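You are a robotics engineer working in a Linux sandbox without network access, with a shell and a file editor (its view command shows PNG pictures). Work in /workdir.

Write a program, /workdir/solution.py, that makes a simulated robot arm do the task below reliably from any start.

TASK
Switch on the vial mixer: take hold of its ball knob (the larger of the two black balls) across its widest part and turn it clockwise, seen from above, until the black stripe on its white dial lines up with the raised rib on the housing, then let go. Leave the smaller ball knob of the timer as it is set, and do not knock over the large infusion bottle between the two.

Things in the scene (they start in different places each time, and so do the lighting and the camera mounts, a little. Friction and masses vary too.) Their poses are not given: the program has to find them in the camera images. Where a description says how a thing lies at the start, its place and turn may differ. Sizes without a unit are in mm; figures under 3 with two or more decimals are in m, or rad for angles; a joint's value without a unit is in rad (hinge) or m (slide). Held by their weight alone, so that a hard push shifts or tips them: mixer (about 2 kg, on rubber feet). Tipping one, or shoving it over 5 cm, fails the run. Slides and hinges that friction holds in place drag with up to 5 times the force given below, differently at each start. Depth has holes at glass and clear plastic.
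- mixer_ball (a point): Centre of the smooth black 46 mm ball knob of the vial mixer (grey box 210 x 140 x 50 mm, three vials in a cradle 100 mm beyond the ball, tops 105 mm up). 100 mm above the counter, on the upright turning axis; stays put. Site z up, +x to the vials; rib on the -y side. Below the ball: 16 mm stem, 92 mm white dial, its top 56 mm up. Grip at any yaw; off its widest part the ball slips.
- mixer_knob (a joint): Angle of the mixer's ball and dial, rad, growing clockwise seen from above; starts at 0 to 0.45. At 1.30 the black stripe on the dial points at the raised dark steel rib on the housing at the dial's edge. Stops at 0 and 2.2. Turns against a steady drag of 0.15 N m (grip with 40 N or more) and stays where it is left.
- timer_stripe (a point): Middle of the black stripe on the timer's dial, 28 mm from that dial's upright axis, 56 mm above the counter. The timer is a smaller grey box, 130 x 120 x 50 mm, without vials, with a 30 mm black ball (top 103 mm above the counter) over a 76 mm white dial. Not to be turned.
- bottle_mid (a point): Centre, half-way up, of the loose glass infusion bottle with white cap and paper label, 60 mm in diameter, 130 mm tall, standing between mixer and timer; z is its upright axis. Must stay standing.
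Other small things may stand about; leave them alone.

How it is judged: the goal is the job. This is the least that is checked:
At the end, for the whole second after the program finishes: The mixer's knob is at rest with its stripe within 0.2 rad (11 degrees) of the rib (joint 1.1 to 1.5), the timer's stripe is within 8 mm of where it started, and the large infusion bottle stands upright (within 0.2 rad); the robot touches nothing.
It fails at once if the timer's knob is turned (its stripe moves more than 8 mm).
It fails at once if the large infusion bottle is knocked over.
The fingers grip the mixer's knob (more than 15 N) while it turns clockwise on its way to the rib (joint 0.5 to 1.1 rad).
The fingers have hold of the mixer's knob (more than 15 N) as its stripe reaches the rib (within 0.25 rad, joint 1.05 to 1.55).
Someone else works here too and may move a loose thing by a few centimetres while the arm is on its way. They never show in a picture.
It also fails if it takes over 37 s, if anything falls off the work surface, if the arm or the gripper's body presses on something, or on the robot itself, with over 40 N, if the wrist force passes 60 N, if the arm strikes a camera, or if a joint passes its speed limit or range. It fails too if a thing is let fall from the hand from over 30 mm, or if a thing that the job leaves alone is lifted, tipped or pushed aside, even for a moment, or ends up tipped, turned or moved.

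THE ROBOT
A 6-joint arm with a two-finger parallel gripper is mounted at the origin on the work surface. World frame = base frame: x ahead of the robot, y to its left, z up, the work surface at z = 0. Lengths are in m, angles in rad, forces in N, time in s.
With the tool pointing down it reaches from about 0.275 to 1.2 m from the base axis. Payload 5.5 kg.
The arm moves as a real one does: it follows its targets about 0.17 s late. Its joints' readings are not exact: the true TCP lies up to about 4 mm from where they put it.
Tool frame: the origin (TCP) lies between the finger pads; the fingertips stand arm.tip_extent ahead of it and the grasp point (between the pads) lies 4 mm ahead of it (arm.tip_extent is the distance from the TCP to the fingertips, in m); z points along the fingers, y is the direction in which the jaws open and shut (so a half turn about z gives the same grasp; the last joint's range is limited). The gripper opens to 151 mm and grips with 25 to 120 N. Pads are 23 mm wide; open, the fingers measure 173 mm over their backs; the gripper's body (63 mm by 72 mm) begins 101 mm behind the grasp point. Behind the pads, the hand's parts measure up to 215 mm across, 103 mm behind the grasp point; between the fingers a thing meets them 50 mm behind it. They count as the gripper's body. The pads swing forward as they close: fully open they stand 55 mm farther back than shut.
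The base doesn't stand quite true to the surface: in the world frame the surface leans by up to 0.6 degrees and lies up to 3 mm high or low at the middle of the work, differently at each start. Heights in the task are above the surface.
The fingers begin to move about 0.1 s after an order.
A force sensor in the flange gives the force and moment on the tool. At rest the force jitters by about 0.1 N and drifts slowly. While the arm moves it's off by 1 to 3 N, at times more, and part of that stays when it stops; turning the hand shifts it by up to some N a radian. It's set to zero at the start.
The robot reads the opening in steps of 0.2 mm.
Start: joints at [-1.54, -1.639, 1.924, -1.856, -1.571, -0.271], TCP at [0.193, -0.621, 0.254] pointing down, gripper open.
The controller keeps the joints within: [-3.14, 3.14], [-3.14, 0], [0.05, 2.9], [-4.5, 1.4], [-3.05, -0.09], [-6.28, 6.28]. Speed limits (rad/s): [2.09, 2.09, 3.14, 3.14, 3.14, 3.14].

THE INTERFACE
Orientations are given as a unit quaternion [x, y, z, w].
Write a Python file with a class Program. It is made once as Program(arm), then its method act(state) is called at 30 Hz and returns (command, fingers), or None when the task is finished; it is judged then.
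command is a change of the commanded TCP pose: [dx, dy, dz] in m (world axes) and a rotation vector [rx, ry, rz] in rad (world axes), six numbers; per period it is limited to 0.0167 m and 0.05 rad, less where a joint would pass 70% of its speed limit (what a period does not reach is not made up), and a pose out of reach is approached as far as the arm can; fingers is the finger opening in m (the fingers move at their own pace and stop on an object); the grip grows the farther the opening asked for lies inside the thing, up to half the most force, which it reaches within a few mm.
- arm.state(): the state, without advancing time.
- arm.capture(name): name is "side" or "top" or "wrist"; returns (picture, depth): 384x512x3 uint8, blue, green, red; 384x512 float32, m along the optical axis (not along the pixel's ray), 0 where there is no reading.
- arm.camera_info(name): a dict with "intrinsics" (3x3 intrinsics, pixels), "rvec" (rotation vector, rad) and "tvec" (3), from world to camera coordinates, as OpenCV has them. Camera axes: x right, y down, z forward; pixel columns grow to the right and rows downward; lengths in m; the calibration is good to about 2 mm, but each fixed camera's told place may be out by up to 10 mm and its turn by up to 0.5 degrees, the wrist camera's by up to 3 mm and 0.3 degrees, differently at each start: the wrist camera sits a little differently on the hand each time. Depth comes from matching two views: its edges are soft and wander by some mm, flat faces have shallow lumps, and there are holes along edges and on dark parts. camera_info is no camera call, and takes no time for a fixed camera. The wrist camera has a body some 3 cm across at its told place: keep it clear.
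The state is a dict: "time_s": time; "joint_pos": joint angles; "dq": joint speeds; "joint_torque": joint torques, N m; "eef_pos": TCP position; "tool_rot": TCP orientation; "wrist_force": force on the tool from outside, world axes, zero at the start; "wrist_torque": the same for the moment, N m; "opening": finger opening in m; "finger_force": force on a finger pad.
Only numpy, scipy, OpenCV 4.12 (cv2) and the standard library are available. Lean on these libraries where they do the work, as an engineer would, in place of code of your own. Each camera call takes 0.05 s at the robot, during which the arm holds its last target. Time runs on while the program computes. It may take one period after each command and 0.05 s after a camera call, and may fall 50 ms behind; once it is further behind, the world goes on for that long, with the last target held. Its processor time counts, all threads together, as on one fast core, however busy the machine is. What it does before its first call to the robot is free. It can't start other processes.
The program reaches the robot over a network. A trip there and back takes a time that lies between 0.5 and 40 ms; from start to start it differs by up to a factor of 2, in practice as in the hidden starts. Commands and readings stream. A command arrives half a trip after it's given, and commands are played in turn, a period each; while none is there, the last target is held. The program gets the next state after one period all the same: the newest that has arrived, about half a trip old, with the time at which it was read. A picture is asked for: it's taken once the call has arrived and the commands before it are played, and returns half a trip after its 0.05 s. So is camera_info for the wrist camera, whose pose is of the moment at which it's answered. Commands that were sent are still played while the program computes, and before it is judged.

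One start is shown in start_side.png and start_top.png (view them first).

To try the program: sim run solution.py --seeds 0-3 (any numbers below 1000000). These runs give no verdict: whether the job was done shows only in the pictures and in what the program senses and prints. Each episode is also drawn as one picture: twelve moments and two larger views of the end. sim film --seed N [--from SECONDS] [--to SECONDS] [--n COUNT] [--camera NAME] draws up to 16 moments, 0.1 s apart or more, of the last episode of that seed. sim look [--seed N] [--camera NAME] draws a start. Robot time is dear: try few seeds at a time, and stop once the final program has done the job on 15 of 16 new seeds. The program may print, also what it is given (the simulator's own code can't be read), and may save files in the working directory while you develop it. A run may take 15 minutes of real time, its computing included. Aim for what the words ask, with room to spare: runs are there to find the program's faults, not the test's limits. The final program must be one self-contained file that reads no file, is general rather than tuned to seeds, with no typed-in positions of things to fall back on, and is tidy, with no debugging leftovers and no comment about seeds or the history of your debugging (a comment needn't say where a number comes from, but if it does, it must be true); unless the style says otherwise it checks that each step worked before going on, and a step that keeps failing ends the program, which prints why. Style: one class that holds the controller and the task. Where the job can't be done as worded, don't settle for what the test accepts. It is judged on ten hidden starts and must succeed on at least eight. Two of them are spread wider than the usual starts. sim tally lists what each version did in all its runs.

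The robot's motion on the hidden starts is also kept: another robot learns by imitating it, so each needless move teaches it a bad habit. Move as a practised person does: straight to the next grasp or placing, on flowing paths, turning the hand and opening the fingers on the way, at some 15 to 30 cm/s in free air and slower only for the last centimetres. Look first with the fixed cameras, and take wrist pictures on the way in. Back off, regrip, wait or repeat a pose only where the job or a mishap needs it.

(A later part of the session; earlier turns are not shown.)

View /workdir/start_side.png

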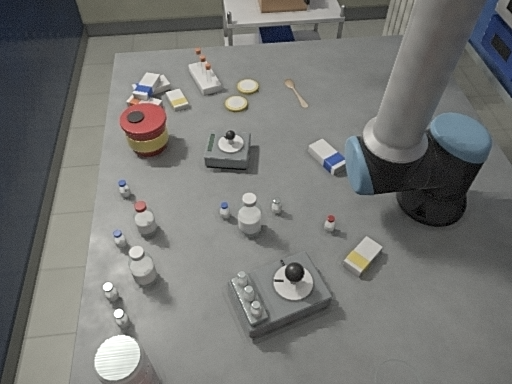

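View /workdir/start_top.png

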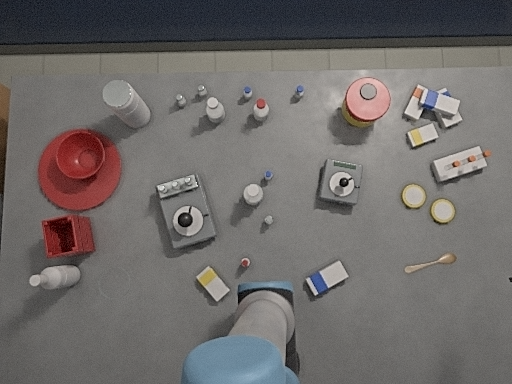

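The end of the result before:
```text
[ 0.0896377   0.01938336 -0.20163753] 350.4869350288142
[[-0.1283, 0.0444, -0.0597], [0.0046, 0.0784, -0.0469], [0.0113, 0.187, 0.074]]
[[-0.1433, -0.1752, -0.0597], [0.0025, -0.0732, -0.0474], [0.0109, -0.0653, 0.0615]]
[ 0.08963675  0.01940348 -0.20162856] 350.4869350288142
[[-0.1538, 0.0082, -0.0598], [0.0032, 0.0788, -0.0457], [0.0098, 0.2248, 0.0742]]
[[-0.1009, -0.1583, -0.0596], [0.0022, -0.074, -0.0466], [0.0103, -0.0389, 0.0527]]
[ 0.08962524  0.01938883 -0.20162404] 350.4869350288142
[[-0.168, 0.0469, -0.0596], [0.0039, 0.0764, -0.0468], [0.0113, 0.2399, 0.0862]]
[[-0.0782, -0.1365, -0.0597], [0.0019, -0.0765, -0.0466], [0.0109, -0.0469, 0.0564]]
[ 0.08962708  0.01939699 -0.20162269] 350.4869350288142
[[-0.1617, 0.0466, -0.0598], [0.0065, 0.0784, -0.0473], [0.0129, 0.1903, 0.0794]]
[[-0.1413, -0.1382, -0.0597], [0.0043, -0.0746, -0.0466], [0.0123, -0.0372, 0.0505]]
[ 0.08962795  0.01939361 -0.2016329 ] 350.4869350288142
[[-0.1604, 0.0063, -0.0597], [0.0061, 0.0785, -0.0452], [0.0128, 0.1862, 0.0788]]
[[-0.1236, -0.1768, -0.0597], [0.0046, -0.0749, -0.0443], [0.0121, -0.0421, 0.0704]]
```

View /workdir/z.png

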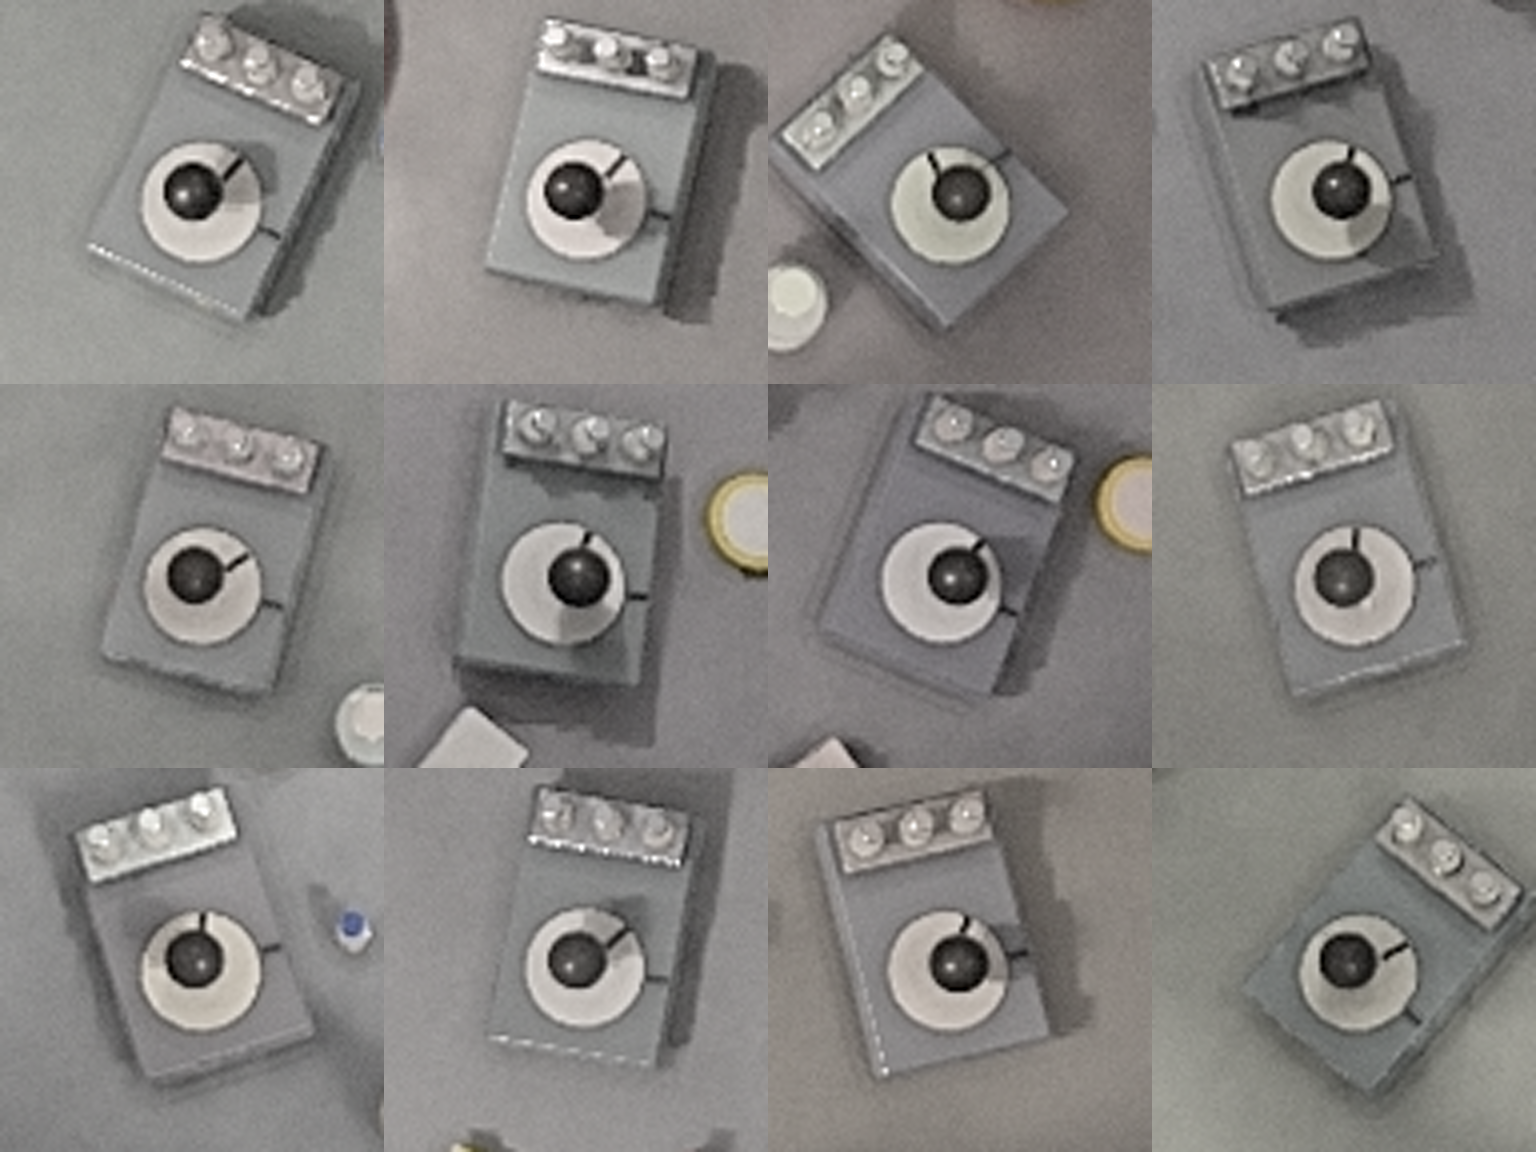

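```bash
cd /workdir; cat > solution.py <<'E'
"""Switch on the vial mixer: grip its ball knob from above and turn the stripe to the rib.

A fixed camera finds the mixer, the wrist camera refines it on the way in. The hand grips with
its camera over the stripe, so that stripe and rib can be compared without letting go.
Bearings are angles about the world's z axis, so a clockwise turn lowers them.
"""
from types import SimpleNamespace

import cv2
import numpy as np
from scipy.interpolate import BSpline
from scipy.ndimage import gaussian_filter1d
from scipy.optimize import least_squares
from scipy.spatial.transform import Rotation

PERIOD = 1 / 30
UP = np.array([0.0, 0.0, 1.0])

# The mixer.
BALL_RADIUS = 0.023
BALL_HEIGHT = 0.100
BALL_OVER_DIAL = 0.044
BOX_X, BOX_Y = (-0.075, 0.135), (-0.070, 0.070)  # outline of the housing about the knob
USUAL_TURN = 1.075           # stripe to rib, in the middle of the knob's starting range
LINED_UP = 0.06              # stripe to rib, when no more turning is needed

# The hand.
CLEAR_OPENING = 0.080
GRIP_OPENING = 0.030
GRIP_FORCE = 40.0
TCP_OVER_BALL = 0.001        # puts the middle of the pads on the ball's widest part

# The motion.
TRAVEL_HEIGHT = 0.150        # over the ball's centre
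DROP_HEIGHT = 0.060          # from here down the hand moves upright
BASE_CLEARANCE = 0.40
FREE_SPEED, NEAR_SPEED, ACCELERATION = 0.29, 0.09, 0.6
TURN_SPEED = 1.1
LOOK_DISTANCES = (0.19, 0.065)  # path left to go at each wrist picture
BUMP_FORCE = 12.0
ATTEMPTS = 3


class Program:
    def __init__(self, arm):
        cv2.setNumThreads(1)
        self.arm = arm
        self.state = arm.state()
        self.position = np.array(self.state["eef_pos"], float)     # as commanded
        self.rotation = Rotation.from_quat(self.state["tool_rot"])  # as commanded
        self.fingers = self.state["opening"]
        self.mount = None    # the wrist camera in the tool frame
        self.ball = None     # centre of the mixer's ball
        self.rib = None      # bearing of the rib from the knob's axis
        self.to_turn = None  # clockwise angle from the stripe to the rib
        self.steps = self.task()

    def act(self, state):
        self.state = state
        return next(self.steps, None)

    # ---------------------------------------------------------------- task

    def task(self):
        self.read_mount()
        if not any(self.survey(name) for name in ("top", "side", "top")):
            print("Stopped: the fixed cameras do not show the mixer.")
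            return
        for _ in range(ATTEMPTS):
            problem = yield from self.reach()
            problem = problem or (yield from self.grip())
            problem = problem or (yield from self.turn())
            problem = (yield from self.let_go()) or problem
            if self.inspect() and abs(self.to_turn) < 2 * LINED_UP and not problem:
                print(f"Mixer switched on: stripe {self.to_turn:+.3f} rad from the rib.")
                return
            problem = problem or "the stripe is not seen at the rib"
            print(f"Attempt failed: {problem}.")
        print(f"Stopped after {ATTEMPTS} attempts: {problem}.")

    def reach(self):
        """Sweep over the counter and down around the ball, correcting by wrist pictures."""
        self.fingers = CLEAR_OPENING
        aim = self.ball.copy()
        path, length = self.plan(aim + TCP_OVER_BALL * UP)
        start_rotation = self.rotation
        swing = (self.pointing_down(self.rib + self.to_turn) * start_rotation.inv()).as_rotvec()
        swing_length = max(length - LOOK_DISTANCES[0], 0.4 * length)
        top_speed = min(FREE_SPEED, swing_length * 0.9 / (np.linalg.norm(swing) + 1e-6))
        looks = list(LOOK_DISTANCES)
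        shift, shift_speed = np.zeros(3), np.zeros(3)
        travelled, speed, seen = 0.0, 0.0, False
        rest_force = self.state["wrist_force"]
        while True:
            left = length - travelled
            if looks and left <= looks[0]:
                looks.pop(0)
                seen = self.inspect()
                rest_force = self.state["wrist_force"]
                if not (seen or looks):
                    return "the wrist camera does not show the knob"
            if np.linalg.norm(self.state["wrist_force"] - rest_force) > BUMP_FORCE:
                return "the hand met something on its way"

            # Ease the path over to where the ball was last seen.
            miss = self.ball - aim - shift
            shift_speed += PERIOD * (64 * miss - 14 * shift_speed)
            shift += PERIOD * shift_speed
            if left < 1e-4 and np.linalg.norm(miss) < 5e-4:
                break

            # Stay above the ball for as long as the fingers would not clear it.
            room = left if np.linalg.norm(miss[:2]) < 0.008 else max(left - 0.05, 0.0)
            limit = min(top_speed, NEAR_SPEED + 1.1 * max(left - 0.03, 0.0),
                        np.sqrt(ACCELERATION * room))
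            speed = min(limit, speed + ACCELERATION * PERIOD)
            travelled = min(travelled + speed * PERIOD, length)
            turned = Rotation.from_rotvec(swing * self.ease(travelled / swing_length))
            yield self.command(path(travelled) + shift, turned * start_rotation)

        for _ in range(30):
            if np.linalg.norm(self.state["eef_pos"] - self.position) < 0.006:
                return None
            yield self.command()
        return "the arm does not get to the knob"

    def grip(self):
        """Close on the ball, giving way to whichever finger touches first."""
        self.fingers = GRIP_OPENING
        rest_force = self.state["wrist_force"]
        for _ in range(60):
            yield self.command(self.give_way(rest_force))
            if self.holding(GRIP_FORCE):
                self.rest_force = rest_force
                return None
        return "the fingers do not hold the ball across its widest part"

    def turn(self):
        """Turn the stripe to the rib, and make up for slip before letting go."""
        for _ in range(ATTEMPTS):
            start_rotation, angle = self.rotation, self.to_turn
            count = int((0.25 + 1.3 * abs(angle) / TURN_SPEED) / PERIOD)
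            for i in range(1, count + 6):
                turned = Rotation.from_rotvec(-UP * angle * self.ease(i / count))
                yield self.command(self.give_way(self.rest_force), turned * start_rotation)
                if not self.holding(GRIP_FORCE / 2):
                    return "the ball slipped from the fingers"
            if not self.inspect():
                return "the dial is not seen while turning"
            if abs(self.to_turn) < LINED_UP:
                return None
        return "the dial does not follow the hand"

    def let_go(self):
        """Open the fingers and rise clear of the ball."""
        self.fingers = CLEAR_OPENING
        for _ in range(45):
            if self.state["opening"] > 2 * BALL_RADIUS + 0.012:
                break
            yield self.command()
        else:
            return "the fingers do not open"
        start = self.position
        rise = max(self.ball[2] + 0.09 - start[2], 0.0)
        for i in range(1, 24):
            yield self.command(start + UP * rise * self.ease(i / 20))
        return None

    # ---------------------------------------------------------------- motion

    def command(self, position=None, rotation=None):
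        """One period's order, which brings the commanded pose to the given one."""
        position = self.position if position is None else position
        rotation = self.rotation if rotation is None else rotation
        move = self.clip(position - self.position, 0.016)
        spin = self.clip((rotation * self.rotation.inv()).as_rotvec(), 0.049)
        self.position = self.position + move
        self.rotation = Rotation.from_rotvec(spin) * self.rotation
        return np.concatenate([move, spin]), self.fingers

    def plan(self, goal):
        """A path that runs level over the clutter and bends down onto the goal, and its length."""
        start = self.position
        span = np.linalg.norm((goal - start)[:2])
        if span > 0.15:
            corner = goal + TRAVEL_HEIGHT * UP
            middle = (start + corner) / 2
            middle[:2] *= max(1.0, BASE_CLEARANCE / np.linalg.norm(middle[:2]))
            bend = corner + self.clip(middle - corner, 0.12)
            points = [start, (start + middle) / 2, middle, bend, corner]
        else:
            points = [start, np.append(goal[:2], start[2])]
        points += [goal + DROP_HEIGHT * UP, goal + DROP_HEIGHT / 2 * UP, goal]
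        knots = np.r_[0, 0, np.linspace(0, 1, len(points) - 1), 1, 1]
        curve = BSpline(knots, np.array(points), 2)(np.linspace(0, 1, 400))
        arc = np.r_[0, np.cumsum(np.linalg.norm(np.diff(curve, axis=0), axis=1))]
        return lambda s: np.array([np.interp(s, arc, axis) for axis in curve.T]), arc[-1]

    def give_way(self, rest_force):
        """The commanded position, moved a little along a sideways push on the hand."""
        push = (self.state["wrist_force"] - rest_force) * [1, 1, 0]
        push -= self.clip(push, 3.0)
        return self.position + PERIOD * self.clip(0.0005 * push, 0.01)

    def holding(self, force):
        return (self.state["finger_force"] > force
                and abs(self.state["opening"] - 2 * BALL_RADIUS) < 0.005)

    @staticmethod
    def pointing_down(bearing):
        """The tool pointing down with its x axis, the camera's side, at this bearing."""
        return Rotation.from_euler("xz", [np.pi, bearing])

    @staticmethod
    def ease(share):
        return 0.5 - 0.5 * np.cos(np.pi * min(share, 1.0))

    @staticmethod
    def clip(vector, length):
        return vector * min(1.0, length / (np.linalg.norm(vector) + 1e-12))

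    # ---------------------------------------------------------------- seeing

    def survey(self, name):
        """Find the mixer anywhere within reach with a fixed camera."""
        view = self.take_view(self.arm.capture(name), *self.camera(name))
        ball = self.find_ball(view, np.array([0.55, 0.0, BALL_HEIGHT]), 0.6, 0.003)
        if ball is None:
            return False
        self.ball = ball
        self.rib = self.housing_bearing(view) - np.pi / 2
        self.to_turn = USUAL_TURN
        return True

    def inspect(self):
        """Measure ball, rib and stripe with the wrist camera."""
        view = self.wrist_view()
        ball = self.find_ball(view, self.ball, 0.15, 0.002)
        if ball is None:
            return False
        self.ball = ball
        rib = self.dark_line(view, (0.051, 0.064), self.rib, 0.45)
        stripe = self.dark_line(view, (0.030, 0.042), self.rib + 0.5, 1.2)
        if rib is None or stripe is None:
            return False
        self.rib, self.to_turn = rib, stripe - rib
        return True

    def camera(self, name):
        """Intrinsics, camera-to-world rotation and place of a camera."""
        info = self.arm.camera_info(name)
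        axes = Rotation.from_rotvec(np.ravel(info["rvec"])).inv()
        return info["intrinsics"], axes, -axes.apply(np.ravel(info["tvec"]))

    def read_mount(self):
        """Note where the wrist camera sits on the hand, while the arm is at rest."""
        intrinsics, axes, place = self.camera("wrist")
        to_tool = self.rotation.inv()
        self.mount = intrinsics, to_tool * axes, to_tool.apply(place - self.position)

    def wrist_view(self):
        images = self.arm.capture("wrist")
        self.state = self.arm.state()
        tool = Rotation.from_quat(self.state["tool_rot"])
        intrinsics, axes, place = self.mount
        return self.take_view(images, intrinsics, tool * axes,
                              self.state["eef_pos"] + tool.apply(place))

    @staticmethod
    def take_view(images, intrinsics, axes, place):
        """A picture's whiteness and world heights, with the means to project into it."""
        picture, depth = images
        projection = intrinsics @ axes.inv().as_matrix()
        a, b, c = np.linalg.inv(projection)[2]
        rows, columns = np.ogrid[:depth.shape[0], :depth.shape[1]]
        height = np.where(depth > 0, place[2] + depth * (a * columns + b * rows + c), np.nan)
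        blue, green, red = cv2.split(picture)
        white = np.minimum(np.minimum(blue, green), red).astype(np.float32) + 10
        return SimpleNamespace(white=white, height=height.astype(np.float32),
                               projection=projection, place=place)

    @staticmethod
    def sample(view, image, points):
        """An image's values at a two-dimensional array of world points; NaN outside it."""
        pixels = (points - view.place) @ view.projection.T
        pixels = (pixels[..., :2] / pixels[..., 2:]).astype(np.float32)
        return cv2.remap(image, pixels, None, cv2.INTER_LINEAR, borderValue=np.nan)

    @staticmethod
    def rings(centre, radii, bearings):
        """Level points about a centre: a row for each radius, a column for each bearing."""
        spokes = np.stack([np.cos(bearings), np.sin(bearings), 0 * bearings], axis=-1)
        return centre + radii[:, None, None] * spokes

    def find_ball(self, view, near, reach, cell):
        """Centre of a black ball over a white dial, both of the mixer's size, or None."""
        steps = np.arange(-reach, reach, cell)
        grid = near + np.stack(np.meshgrid(steps, steps, [0.0]), axis=-1)[:, :, 0]
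        dial_grid = grid - BALL_OVER_DIAL * UP
        offsets = cell * np.arange(-int(0.056 / cell), int(0.056 / cell) + 1)
        radius = np.hypot(*np.meshgrid(offsets, offsets))

        def ring_mean(image, inner, outer):
            kernel = ((radius >= inner) & (radius <= outer)).astype(np.float32)
            return cv2.filter2D(image, -1, kernel / kernel.sum())

        def shade(points):
            return np.log(np.nan_to_num(self.sample(view, view.white, points), nan=120.0))

        on_dial = shade(dial_grid)
        level = abs(self.sample(view, view.height, dial_grid) - dial_grid[0, 0, 2]) < 0.022
        white = ring_mean(on_dial, 0.038, 0.044)
        rim = white - ring_mean(on_dial, 0.049, 0.055)
        dark = white - ring_mean(shade(grid), 0.0, 0.021)
        score = rim.clip(0) * dark.clip(0) * ring_mean(level.astype(np.float32), 0.036, 0.056)
        for _ in range(3):
            _, best, _, (column, row) = cv2.minMaxLoc(score)
            if best < 0.02:
                break
            ball = self.fit_ball(view, grid[row, column])
            if ball is not None:
                return ball
            cv2.circle(score, (column, row), int(0.02 / cell), 0, -1)
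        return None

    def fit_ball(self, view, guess):
        """The ball's direction from its outline and its height from the dial's depth, or None."""
        bearings = np.linspace(0, 2 * np.pi, 72, endpoint=False)
        dial = self.rings(guess - BALL_OVER_DIAL * UP, np.linspace(0.030, 0.042, 5), bearings)
        heights = self.sample(view, view.height, dial)
        heights = heights[abs(heights - dial[0, 0, 2]) < 0.025]
        if heights.size < 60:
            return None
        level = np.median(heights) + BALL_OVER_DIAL

        # The outline is sought in a plane through the ball, square to the line of sight.
        facing = Rotation.align_vectors(guess - view.place, UP)[0].as_matrix()
        radii = np.linspace(0.012, 0.033, 64)
        spokes = self.rings(np.zeros(3), radii, bearings)
        profiles = np.nan_to_num(self.sample(view, view.white, guess + spokes @ facing.T))
        rises = gaussian_filter1d(profiles, 2.0, axis=0, order=1)
        outline = spokes[rises.argmax(axis=0), np.arange(bearings.size), :2] * 1000
        fit = least_squares(lambda c: np.linalg.norm(outline - c[:2], axis=1) - c[2],
                            [0.0, 0.0, 1000 * BALL_RADIUS], loss="cauchy", f_scale=0.7,
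                            xtol=1e-3)
        sight = guess + facing[:, :2] @ fit.x[:2] / 1000 - view.place
        scale = (level - view.place[2]) / sight[2]
        if np.mean(abs(fit.fun) < 1.5) < 0.5 or abs(scale * fit.x[2] / 1000 - BALL_RADIUS) > 0.0035:
            return None
        return view.place + scale * sight

    def housing_bearing(self, view):
        """Bearing from the knob to the vials: where the housing's outline covers raised ground."""
        top = self.ball - BALL_OVER_DIAL * UP
        box = np.stack(np.meshgrid(np.linspace(*BOX_X, 30), np.linspace(*BOX_Y, 20), [0.0]), -1)
        bearings = np.arange(-np.pi, np.pi, 0.03)
        turns = Rotation.from_rotvec(np.outer(bearings, UP)).as_matrix()
        points = top + box.reshape(-1, 3) @ turns.transpose(0, 2, 1)
        low = self.sample(view, view.height, points) < top[2] - 0.025
        return bearings[gaussian_filter1d(low.mean(axis=1), 2.0, mode="wrap").argmin()]

    def dark_line(self, view, radii, near, reach):
        """Bearing of a thin dark radial line at the dial's level, or None."""
        step = 0.005
        flank = round(0.007 / np.mean(radii) / step)
        bearings = np.arange(near - reach - flank * step, near + reach + flank * step, step)
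        points = self.rings(self.ball - BALL_OVER_DIAL * UP, np.linspace(*radii, 12), bearings)
        profile = np.log(self.sample(view, view.white, points)).mean(axis=0)
        profile = gaussian_filter1d(profile, flank / 5)
        beside = np.minimum(profile[:-2 * flank], profile[2 * flank:])
        dip = np.nan_to_num(beside - profile[flank:-flank])
        best = dip.argmax()
        return bearings[flank + best] if dip[best] > 0.1 else None
E
cat > t1.py <<'E'
import pickle,glob,time,numpy as np,solution as S
class A:
    def __init__(s,d): s.d=d
    def state(s): return s.d['st']
    def capture(s,n): return s.d[n][0]
    def camera_info(s,n): return s.d[n][1]
for f in sorted(glob.glob('data/start*.pkl')):
    p=S.Program(A(pickle.load(open(f,'rb'))))
    o=''
    for n in('top','side'):
        t=time.process_time(); ok=p.survey(n); o+=f' {n} {ok} {p.ball.round(4) if ok else ""} {p.rib+np.pi/2 if ok else 0:.2f} {time.process_time()-t:.3f}s'
    print(f[-6:-4],o)
E
OMP_NUM_THREADS=1 python3 t1.py
```

```text
00  top True [0.535  0.1621 0.1068] -0.47 0.063s side True [0.5239 0.1631 0.0989] -0.41 0.055s
01  top True [0.5128 0.2816 0.1125] -0.20 0.057s side True [0.516  0.2885 0.0978] -0.17 0.054s
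02  top True [ 0.552  -0.2068  0.0868] 0.73 0.057s side True [ 0.5565 -0.2165  0.1023] 0.82 0.052s
03  top True [ 0.5413 -0.2085  0.1041] 0.34 0.056s side True [ 0.5408 -0.2023  0.1035] 0.40 0.053s
04  top True [0.5451 0.1599 0.0953] -0.26 0.058s side True [0.5455 0.1544 0.0995] -0.17 0.054s
05  top True [ 0.4535 -0.3143  0.0984] -0.11 0.057s side True [ 0.4534 -0.3131  0.0944] -0.05 0.054s
06  top True [ 0.441  -0.299   0.0909] -0.41 0.056s side True [ 0.4439 -0.3001  0.091 ] -0.35 0.053s
07  top True [0.4981 0.2047 0.1028] 0.28 0.059s side True [0.5022 0.2146 0.1045] 0.34 0.054s
08  top True [0.5761 0.1491 0.1027] 0.34 0.058s side True [0.5702 0.1464 0.1036] 0.37 0.054s
09  top True [0.4958 0.1694 0.1003] -0.14 0.059s side True [0.4923 0.1797 0.1014] -0.08 0.056s
10  top True [ 0.4727 -0.2119  0.1073] 0.19 0.059s side True [ 0.4671 -0.2116  0.0852] 0.34 0.054s
11  top True [0.5537 0.2186 0.1004] -0.74 0.059s side True [0.5739 0.2188 0.1033] -0.68 0.053s
```

```bash
cd /workdir; python3 - <<'E'
s=open('solution.py').read()
s=s.replace("""        self.to_turn = USUAL_TURN
""","""        self.to_turn = USUAL_TURN
        self.ball[2] = BALL_HEIGHT  # known better than a fixed camera tells it
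""").replace("dial_grid[0, 0, 2]) < 0.022","dial_grid[0, 0, 2]) < 0.025")
open('solution.py','w').write(s)
E
cat > dbg_tail.py <<'E'

import pickle, os, time
Base = Program
class Spy:
    def __init__(s, arm, log): s.a=arm; s.log=log
    def __getattr__(s,n): return getattr(s.a,n)
    def capture(s,n):
        b=s.a.state(); r=s.a.capture(n); s.log['pics'].append((n,r,b,s.a.state())); return r
class Program(Base):
    def __init__(s, arm):
        s.log={'pics':[],'st':[],'insp':[]}
        super().__init__(Spy(arm,s.log))
    def inspect(s):
        t=time.process_time(); ok=super().inspect()
        print(f"t={s.state['time_s']:.2f} ok={ok} ball={(s.ball*1000).round(1)} tcp-ball={((s.state['eef_pos']-s.ball)*1000).round(1)} rib={s.rib:.3f} turn={s.to_turn:.3f} op={s.state['opening']:.4f} ff={s.state['finger_force']:.0f}")
        s.log['insp'].append((ok,s.ball.copy(),s.rib,s.to_turn))
        return ok
    def act(s, st):
        r=super().act(st)
        s.log['st'].append((st,r,s.position.copy(),s.rotation.as_quat()))
        if r is None:
            s.log['mount']=s.mount
            n=len([f for f in os.listdir('data') if f.startswith('run')])
            pickle.dump(s.log,open('data/run_%03d.pkl'%n,'wb')); print('saved',n)
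        return r
E
cat solution.py dbg_tail.py > dev.py; sim run dev.py --seeds 0-0; ls pics
```

```text
seed 0: ran (15.55 s, 0.13 s of it while the program computed)
  peaks (forces smoothed over 0.04 s; joint_speed as a share of its limit): {'wrist_N': 17.41, 'joint_speed': 0.36}
  printed:
    t=3.20 ok=True ball=[529.5 177.5 104.9] tcp-ball=[-25.9 -89.4 146.7] rib=-1.957 turn=1.210 op=0.0799 ff=0
    t=3.89 ok=True ball=[523.5 162.6  96.9] tcp-ball=[ 6.4 13.6 87.4] rib=-1.957 turn=1.220 op=0.0799 ff=0
    t=7.06 ok=False ball=[523.5 162.6  96.9] tcp-ball=[3.  0.6 2. ] rib=-1.957 turn=1.220 op=0.0431 ff=61
    t=8.12 ok=True ball=[524.5 163.7 106.6] tcp-ball=[ 1.8 -0.6 77.2] rib=-1.987 turn=0.030 op=0.0799 ff=0
    Attempt failed: the dial is not seen while turning.
    t=8.18 ok=True ball=[524.3 163.7 105.9] tcp-ball=[ 1.8 -0.6 79.5] rib=-1.987 turn=0.030 op=0.0799 ff=0
    t=8.47 ok=True ball=[524.4 163.9 100.8] tcp-ball=[ 0.7 -0.3 78.2] rib=-1.962 turn=0.030 op=0.0799 ff=0
    t=10.10 ok=False ball=[524.4 163.9 100.8] tcp-ball=[ 1.1 -0.4  2.1] rib=-1.962 turn=0.030 op=0.0428 ff=59
    t=11.16 ok=True ball=[523.4 163.8 106.8] tcp-ball=[ 1.4 -0.3 81. ] rib=-1.987 turn=0.010 op=0.0799 ff=0
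    Attempt failed: the dial is not seen while turning.
    t=11.22 ok=True ball=[523.4 163.8 105.9] tcp-ball=[ 1.2 -0.3 83.3] rib=-1.982 turn=-0.000 op=0.0799 ff=0
    t=11.51 ok=True ball=[523.5 164.  100.8] tcp-ball=[ 0.4 -0.3 81.9] rib=-1.982 turn=0.005 op=0.0799 ff=0
    t=13.13 ok=False ball=[523.5 164.  100.8] tcp-ball=[ 1.1 -0.4  2.1] rib=-1.982 turn=0.005 op=0.0428 ff=59
    t=14.19 ok=True ball=[522.7 164.2 106.7] tcp-ball=[ 1.2 -0.5 81.1] rib=-1.987 turn=0.010 op=0.0799 ff=0
    Attempt failed: the dial is not seen while turning.
    Stopped after 3 attempts: the dial is not seen while turning.
    saved 0
seed 0 drawn, picture: /workdir/pics/film_13_0.png
1 run
film_13_0.png
```

```bash
cd /workdir; cat > w.py <<'E'
import pickle,sys,cv2,numpy as np
L=pickle.load(open('data/run_%03d.pkl'%int(sys.argv[1]),'rb'))
P=[p for p in L['pics'] if p[0]=='wrist'][:6]
ims=[p[1][0] for p in P]
while len(ims)%3: ims.append(ims[0]*0)
cv2.imwrite('w.png',np.vstack([np.hstack(ims[i:i+3]) for i in range(0,len(ims),3)]))
for p in P: print(p[2]['time_s'],p[3]['time_s'])
if len(sys.argv)>2:
  for st,r,pos,q in L['st'][::2]:
    if st['time_s']<9: print(f"{st['time_s']:.3f}",(st['eef_pos']*1e3).round(1),((pos-st['eef_pos'])*1e3).round(1),st['wrist_force'].round(1),st['wrist_torque'][2].round(2),round(st['opening'],4),round(st['finger_force']),st['joint_pos'][5].round(3))
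E
python3 w.py 0 1
```

View /workdir/w.png

View /workdir/pics/film_13_0.png

```text
3.1333 3.2
3.8333 3.8917
6.9917 7.0583
8.0583 8.1167
8.1167 8.175
8.4083 8.4667
0.000 [ 193.2 -620.6  254. ] [ 0.3  0.6 -0. ] [0. 0. 0.] 0.0 0.1509 0 -0.271
0.200 [ 193.2 -620.6  254. ] [ 1.6  3.7 -0. ] [-0.4 -0.2 -0.3] 0.0 0.1509 0 -0.271
0.267 [ 193.4 -620.2  254. ] [ 3.8  8.7 -0.1] [-0.2 -0.8 -0.1] -0.01 0.1489 0 -0.271
0.333 [ 194.1 -618.5  254. ] [ 6.5 15.  -0.1] [-0.9 -1.   0.1] -0.0 0.1418 0 -0.269
0.400 [ 195.7 -615.   253.9] [ 9.5 21.9 -0.1] [-1.1 -1.1  0.5] 0.0 0.133 0 -0.267
0.467 [ 198.1 -609.3  253.9] [12.7 29.  -0.1] [-1.  -1.2 -0.5] -0.0 0.123 0 -0.262
0.533 [ 201.6 -601.3  253.8] [15.8 36.3 -0.1] [-0.9 -0.4 -1.5] 0.0 0.1113 0 -0.257
0.600 [ 206.2 -591.   253.9] [18.8 43.4 -0.2] [-1.4 -1.5 -0.2] -0.01 0.0982 0 -0.249
0.667 [ 211.9 -578.3  253.9] [20.9 48.4 -0.3] [-0.9 -0.5  0.1] -0.0 0.0847 0 -0.24
0.733 [ 218.5 -563.4  254. ] [22.  51.2 -0.4] [-1.4 -1.2 -0.4] -0.0 0.0801 0 -0.229
0.800 [ 225.7 -547.2  254. ] [22.6 52.7 -0.5] [-1.1 -0.  -0.7] -0.01 0.0799 0 -0.218
0.867 [ 233.2 -530.1  254. ] [22.8 53.4 -0.5] [-0.7 -1.  -0.9] -0.0 0.0799 0 -0.206
0.933 [ 240.9 -512.8  253.9] [22.8 53.7 -0.6] [-0.6 -0.6 -1.7] 0.0 0.0799 0 -0.193
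1.000 [ 248.6 -495.2  253.9] [22.9 53.9 -0.6] [-0.2  0.2 -1.1] 0.0 0.0799 0 -0.181
1.067 [ 256.4 -477.5  253.8] [22.9 54.  -0.6] [-0.7  1.4 -0. ] -0.01 0.0799 0 -0.167
1.133 [ 264.1 -459.9  253.8] [22.8 54.  -0.6] [ 0.2  0.8 -0.5] 0.01 0.0799 0 -0.154
1.200 [ 271.9 -442.2  253.7] [22.8 54.  -0.6] [ 0.7  1.2 -0.7] -0.0 0.0799 0 -0.14
1.267 [ 279.7 -424.5  253.6] [22.8 54.  -0.6] [-1.   0.3 -0.2] -0.0 0.0799 0 -0.125
1.333 [ 287.4 -406.7  253.5] [22.8 54.  -0.5] [-2.1  0.3 -0.6] 0.0 0.0799 0 -0.11
1.400 [ 295.2 -389.   253.4] [22.7 54.  -0.5] [-0.6  1.9 -0.8] 0.0 0.0799 0 -0.094
1.467 [ 302.9 -371.3  253.3] [22.7 54.  -0.5] [-0.6 -0.  -0.5] 0.0 0.0799 0 -0.077
1.533 [ 310.7 -353.6  253.2] [22.7 54.1 -0.5] [-1.9  0.8 -0.7] -0.0 0.0799 0 -0.058
1.600 [ 318.5 -336.   253.2] [22.6 54.1 -0.5] [-0.7  1.3  0. ] 0.0 0.0799 0 -0.039
1.667 [ 326.2 -318.2  253. ] [22.6 54.1 -0.4] [-0.3 -0.4 -0.1] 0.01 0.0799 0 -0.018
1.733 [ 334.  -300.5  252.9] [22.6 54.1 -0.4] [ 0.1  0.9 -0.4] -0.0 0.0799 0 0.004
1.800 [ 341.7 -282.8  252.8] [22.6 54.1 -0.3] [-1.8  0.5 -0.5] -0.0 0.0799 0 0.027
1.867 [ 349.5 -265.1  252.8] [22.6 54.1 -0.3] [-0.5  0.  -0.2] 0.01 0.0799 0 0.052
1.933 [ 357.2 -247.4  252.7] [22.6 54.1 -0.3] [0.  0.3 0.5] -0.0 0.0799 0 0.079
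2.000 [ 365.  -229.7  252.6] [22.6 54.2 -0.3] [-1.4 -0.2 -0. ] 0.01 0.0799 0 0.107
2.067 [ 372.7 -212.   252.5] [22.6 54.2 -0.3] [-1.2 -0.9 -0.9] 0.0 0.0799 0 0.136
2.133 [ 380.4 -194.3  252.4] [22.6 54.2 -0.3] [-1.9  0.4  0.4] 0.0 0.0799 0 0.168
2.200 [ 388.2 -176.7  252.4] [22.6 54.3 -0.3] [-3.1 -0.2  0. ] 0.01 0.0799 0 0.2
2.267 [ 395.9 -159.   252.2] [22.6 54.3 -0.2] [-2.   0.7  0.8] 0.0 0.0799 0 0.234
2.333 [ 403.6 -141.3  252.2] [22.6 54.4 -0.3] [-1.2  1.7 -0.1] 0.0 0.0799 0 0.269
2.400 [ 411.3 -123.6  252.1] [22.6 54.4 -0.3] [-1.7  0.  -1.2] 0.01 0.0799 0 0.304
2.467 [ 419.  -106.   252.1] [22.7 54.4 -0.3] [-1.8  0.5 -0. ] -0.0 0.0799 0 0.341
2.533 [426.7 -88.3 252.1] [22.7 54.5 -0.3] [-4.6 -0.3  0.4] 0.01 0.0799 0 0.379
2.600 [434.5 -70.6 252. ] [22.7 54.5 -0.3] [-2.5 -1.  -0.4] 0.0 0.0799 0 0.417
2.667 [442.2 -52.9 251.9] [22.7 54.6 -0.3] [-2.1  0.3 -0.5] 0.01 0.0799 0 0.456
2.733 [449.9 -35.2 251.9] [22.7 54.6 -0.4] [-1.2  0.8 -1.8] 0.0 0.0799 0 0.494
2.800 [457.6 -17.6 251.8] [22.8 54.6 -0.4] [-1.  -0.2 -1.5] 0.01 0.0799 0 0.534
2.867 [4.653e+02 1.000e-01 2.518e+02] [22.8 54.7 -0.4] [-2.1 -0.9  0.3] -0.0 0.0799 0 0.573
2.933 [473.   17.8 251.8] [22.8 54.7 -0.4] [-1.7  0.8  0.1] 0.01 0.0799 0 0.612
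3.000 [480.7  35.5 251.7] [22.8 54.7 -0.4] [-2.9 -2.1  0.3] 0.0 0.0799 0 0.651
3.067 [488.5  53.2 251.7] [22.6 54.2 -0.5] [-2.2  0.6  0.2] 0.0 0.0799 0 0.689
3.133 [496.2  70.9 251.6] [21.5 53.6 -1.3] [-2.4 -0.1 -0.3] 0.0 0.0799 0 0.728
3.267 [509.1 101.3 251.3] [13.6 40.9 -3.8] [-1.6  0.2  0.8] 0.01 0.0799 0 0.792
3.333 [513.6 113.1 250.7] [13.1 44.2 -9.6] [-1.9 -1.5 -0.3] 0.01 0.0799 0 0.817
3.400 [518.4 126.9 249.1] [ 11.   41.1 -17.9] [-3.  -0.9  1.5] 0.02 0.0799 0 0.846
3.467 [522.8 141.2 245.3] [  7.5  32.3 -25.8] [-2.2  1.   1.3] 0.01 0.0799 0 0.874
3.533 [526.4 153.8 238.6] [  3.9  21.6 -30.7] [-0.8  1.7 -0.5] 0.02 0.0799 0 0.899
3.600 [528.6 163.2 229.5] [  1.4  13.  -32.4] [-2.5  1.5 -0.8] 0.01 0.0799 0 0.917
3.667 [529.5 169.3 219. ] [  0.2   7.4 -32.1] [-2.3  1.1 -0. ] 0.01 0.0799 0 0.928
3.733 [529.9 172.8 208.3] [ -0.2   4.2 -30.9] [-2.   0.8 -0.2] 0.01 0.0799 0 0.935
3.800 [530.  174.8 197.9] [ -0.4   2.4 -29.2] [-1.7 -0.   0.4] 0.01 0.0799 0 0.939
3.925 [529.7 176.5 180. ] [ -1.2  -1.8 -18.3] [-2.7  0.8 -1.9] 0.01 0.0799 0 0.942
3.992 [529.5 176.6 173.7] [ -2.4  -5.2 -17.8] [-2.2  1.5  0.6] 0.02 0.0799 0 0.942
4.058 [529.1 175.6 167.8] [ -3.1  -7.  -17. ] [-1.9  0.8  0.8] 0.02 0.0799 0 0.94
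4.125 [528.2 173.6 162. ] [ -3.1  -7.1 -18.7] [-1.8 -0.7 -0.2] 0.01 0.0799 0 0.937
4.192 [527.2 171.3 156.4] [ -2.7  -6.2 -20.7] [-1.9 -0.4  0.4] 0.0 0.0799 0 0.932
4.258 [526.3 169.  150. ] [ -2.2  -4.8 -21.2] [-1.5 -0.9  0.9] 0.01 0.0799 0 0.928
4.325 [525.5 167.1 143.1] [ -1.6  -3.5 -20.6] [-3.   0.1 -0.2] 0.01 0.0799 0 0.924
4.392 [524.9 165.7 136.2] [ -1.2  -2.5 -19.8] [-2.9  0.6 -0.4] 0.01 0.0799 0 0.922
4.458 [524.4 164.6 129.5] [ -0.8  -1.7 -19.3] [-1.4  0.4 -0.3] 0.01 0.0799 0 0.92
4.525 [524.2 163.9 123. ] [ -0.6  -1.1 -18.2] [-1.8  0.7  0. ] 0.01 0.0799 0 0.918
4.592 [523.9 163.4 116.7] [ -0.4  -0.7 -15.9] [-1.8  0.1 -0.7] 0.01 0.0799 0 0.917
4.658 [523.7 163.1 110.9] [ -0.2  -0.4 -12.5] [-2.  -0.4 -0.5] 0.01 0.0799 0 0.917
4.725 [523.6 162.9 106. ] [-0.1 -0.3 -8.2] [-1.9  0.2 -0.4] 0.01 0.0799 0 0.916
4.792 [523.5 162.8 102.3] [ 0.  -0.1 -4.4] [-2.5 -0.1 -0.9] 0.0 0.0799 0 0.916
4.858 [523.4 162.7 100. ] [ 0.1 -0.1 -2.1] [-2.1 -0.2 -0.7] 0.0 0.0799 0 0.916
4.925 [523.4 162.7  98.9] [ 0.1 -0.  -1. ] [-2.1  0.2 -0.5] 0.01 0.0774 0 0.916
4.992 [523.5 162.7  98.4] [ 0.1 -0.  -0.5] [-1.9  0.  -0.4] 0.01 0.0671 0 0.916
5.058 [523.5 162.6  98.1] [ 0.   0.  -0.2] [-2.2  0.2 -0.6] 0.0 0.0563 0 0.916
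5.125 [523.8 162.8  98.1] [-0.1  0.  -0.2] [ 9.3 12.5  6.6] 0.11 0.0458 8 0.916
5.192 [524.3 163.   98.8] [-0.7 -0.1 -0.9] [-6.1  3.7 14.5] 0.14 0.0433 59 0.916
5.258 [524.3 163.   98.8] [-0.8 -0.1 -0.9] [-6.4  3.2 14.7] 0.19 0.0433 59 0.916
5.325 [524.3 163.1  98.8] [-0.9 -0.1 -0.9] [-6.2  3.  14.2] 0.5 0.0433 59 0.919
5.392 [524.3 163.1  98.8] [-0.9 -0.1 -0.9] [-5.9  2.9 14. ] 0.76 0.0433 59 0.928
5.458 [524.3 163.1  98.8] [-0.9 -0.1 -0.9] [-5.2  1.9 13.6] 0.77 0.0433 59 0.943
5.525 [524.3 163.1  98.8] [-0.9 -0.1 -0.9] [-3.7  1.8 13. ] 0.77 0.0431 59 0.967
5.592 [524.3 163.2  98.8] [-0.9 -0.1 -0.9] [-3.5  2.8 12. ] 0.78 0.0431 60 1.0
5.658 [524.4 163.2  98.8] [-1.  -0.2 -0.9] [-1.   3.  11.1] 0.77 0.0431 60 1.04
5.725 [524.4 163.2  98.8] [-1.  -0.2 -1. ] [ 0.9  2.4 10.7] 0.78 0.0431 60 1.088
5.792 [524.5 163.3  98.8] [-1.  -0.2 -0.9] [1.8 2.7 9.5] 0.79 0.0431 60 1.143
5.858 [524.5 163.3  98.9] [-1.  -0.1 -1. ] [3.2 3.5 8.1] 0.79 0.0431 60 1.203
5.925 [524.6 163.3  98.9] [-0.9 -0.1 -1. ] [5.  3.6 8.2] 0.79 0.0431 60 1.269
5.992 [524.7 163.4  98.9] [-0.8 -0.  -1. ] [6.2 4.6 6.9] 0.8 0.0431 60 1.339
6.058 [524.8 163.4  98.9] [-0.7  0.  -1. ] [6.6 3.4 6.3] 0.79 0.0431 60 1.412
6.125 [525.  163.4  98.9] [-0.7  0.  -1. ] [6.3 2.6 6.6] 0.79 0.0431 60 1.487
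6.192 [525.1 163.5  98.9] [-0.6  0.  -1. ] [6.3 0.7 7.3] 0.79 0.0431 60 1.562
6.258 [525.3 163.5  98.9] [-0.6  0.  -1. ] [5.3 0.1 7.8] 0.78 0.0431 61 1.637
6.325 [525.5 163.5  98.9] [-0.6 -0.  -1. ] [ 5.2 -0.6  9.4] 0.78 0.0431 61 1.71
6.392 [525.6 163.5  98.8] [-0.6 -0.  -1. ] [ 5.7 -1.4  8.9] 0.78 0.0431 61 1.78
6.458 [525.7 163.5  98.8] [-0.6 -0.1 -1. ] [ 5.2 -1.7  9.2] 0.78 0.0431 61 1.846
6.525 [525.9 163.5  98.8] [-0.6 -0.1 -1. ] [ 4.4 -2.9  9.9] 0.77 0.0431 61 1.907
6.592 [526.  163.4  98.8] [-0.6 -0.1 -1. ] [ 4.2 -2.7 10.4] 0.77 0.0431 61 1.962
6.658 [526.1 163.4  98.8] [-0.6 -0.1 -1. ] [ 4.9 -2.6 11.7] 0.77 0.0431 61 2.01
6.725 [526.2 163.3  98.8] [-0.6 -0.1 -0.9] [ 4.  -3.4 12.5] 0.76 0.0431 61 2.05
6.792 [526.3 163.3  98.8] [-0.6 -0.1 -0.9] [ 2.2 -3.7 13. ] 0.76 0.0431 61 2.083
6.858 [526.4 163.3  98.8] [-0.6 -0.1 -0.9] [ 1.4 -3.4 14.3] 0.76 0.0431 61 2.106
6.925 [526.4 163.2  98.8] [-0.6 -0.1 -0.9] [ 0.1 -2.7 15.4] 0.76 0.0431 61 2.121
6.992 [526.5 163.2  98.8] [-0.6 -0.1 -0.9] [-0.1 -2.7 16.1] 0.75 0.0431 61 2.129
7.125 [526.5 163.2  98.8] [-0.7 -0.1 -0.9] [-1.4 -2.7 16.7] 0.75 0.0431 61 2.134
7.192 [526.4 163.2  98.6] [-0.6 -0.1 -0.7] [ 6.9 -3.5 -2.1] 0.05 0.0458 1 2.135
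7.258 [526.  163.1  98.1] [-0.1 -0.  -0.2] [ 3.8 -2.6 -0.4] 0.01 0.0561 0 2.136
7.325 [525.8 163.1  97.9] [ 0.  -0.   2.1] [ 4.3 -2.7 -0.1] 0.01 0.0669 0 2.136
7.392 [525.8 163.1  98. ] [ 0.  -0.   8.3] [ 4.1 -2.8 -0.2] 0.01 0.0774 0 2.136
7.458 [525.7 163.1  99.2] [ 0.2  0.  17. ] [ 4.1 -2.6 -1.3] 0.02 0.0799 0 2.137
7.525 [525.6 163.1 102.7] [ 0.3  0.  25.9] [ 4.5 -2.4 -1.6] 0.02 0.0799 0 2.137
7.592 [525.6 163.  109.2] [ 0.3  0.  33.2] [ 4.2 -2.8 -1.9] 0.02 0.0799 0 2.137
7.658 [525.7 163.1 118.5] [ 0.2  0.  37.6] [ 3.7 -3.1 -1.4] 0.01 0.0799 0 2.137
7.725 [525.9 163.1 129.9] [-0.   0.  38.6] [ 3.3 -2.2 -1.6] 0.01 0.0799 0 2.137
7.792 [526.1 163.1 142.5] [-0.2  0.  35.8] [ 4.2 -2.2 -0. ] 0.01 0.0799 0 2.137
7.858 [526.3 163.1 155. ] [-0.4  0.  29.6] [ 5.  -2.8  1.4] 0.02 0.0799 0 2.137
7.925 [526.4 163.1 166.3] [-0.5  0.  20.5] [ 3.9 -1.7  1.4] 0.01 0.0799 0 2.137
7.992 [526.4 163.1 175.3] [-0.6 -0.  11.6] [ 3.  -3.6  1. ] 0.01 0.0799 0 2.137
8.058 [526.4 163.1 181.1] [-1.   0.2  5.3] [ 4.4 -2.5  0.5] 0.01 0.0799 0 2.137
8.242 [526.  163.1 186.2] [-1.4  0.5 -3.1] [ 4.  -3.   0.4] 0.01 0.0799 0 2.137
8.308 [525.8 163.2 186.2] [-1.4  0.5 -9.3] [ 3.8 -3.2  0.8] 0.01 0.0799 0 2.136
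8.375 [525.4 163.4 184.6] [ -1.    0.3 -16.2] [ 3.8 -3.6  0.6] 0.01 0.0799 0 2.131
8.500 [524.8 163.6 176.3] [ -0.4   0.1 -17. ] [ 4.  -2.2 -0.6] 0.02 0.0799 0 2.076
8.567 [524.6 163.6 171.6] [ -0.2   0.1 -21. ] [ 4.3 -2.7  0.1] 0.01 0.0799 0 2.04
8.633 [524.7 163.7 165.7] [ -0.3   0.1 -23.2] [ 3.9 -3.6 -0.3] 0.01 0.0799 0 2.0
8.700 [524.6 163.7 158.4] [ -0.2   0.1 -23.1] [ 3.3 -2.8  0.7] 0.01 0.0799 0 1.971
8.767 [524.6 163.7 150.7] [ -0.2   0.1 -22. ] [ 4.8 -2.1 -0.3] 0.01 0.0799 0 1.955
8.833 [524.5 163.8 143.2] [ -0.1   0.1 -20.8] [ 3.1 -1.8 -0.7] 0.01 0.0799 0 1.946
8.900 [524.6 163.8 136.1] [ -0.2   0.1 -20. ] [ 3.4 -2.7 -0.4] 0.01 0.0799 0 1.942
8.967 [524.5 163.8 129.3] [ -0.1   0.  -19. ] [ 2.7 -3.2  0.9] 0.0 0.0799 0 1.94
```

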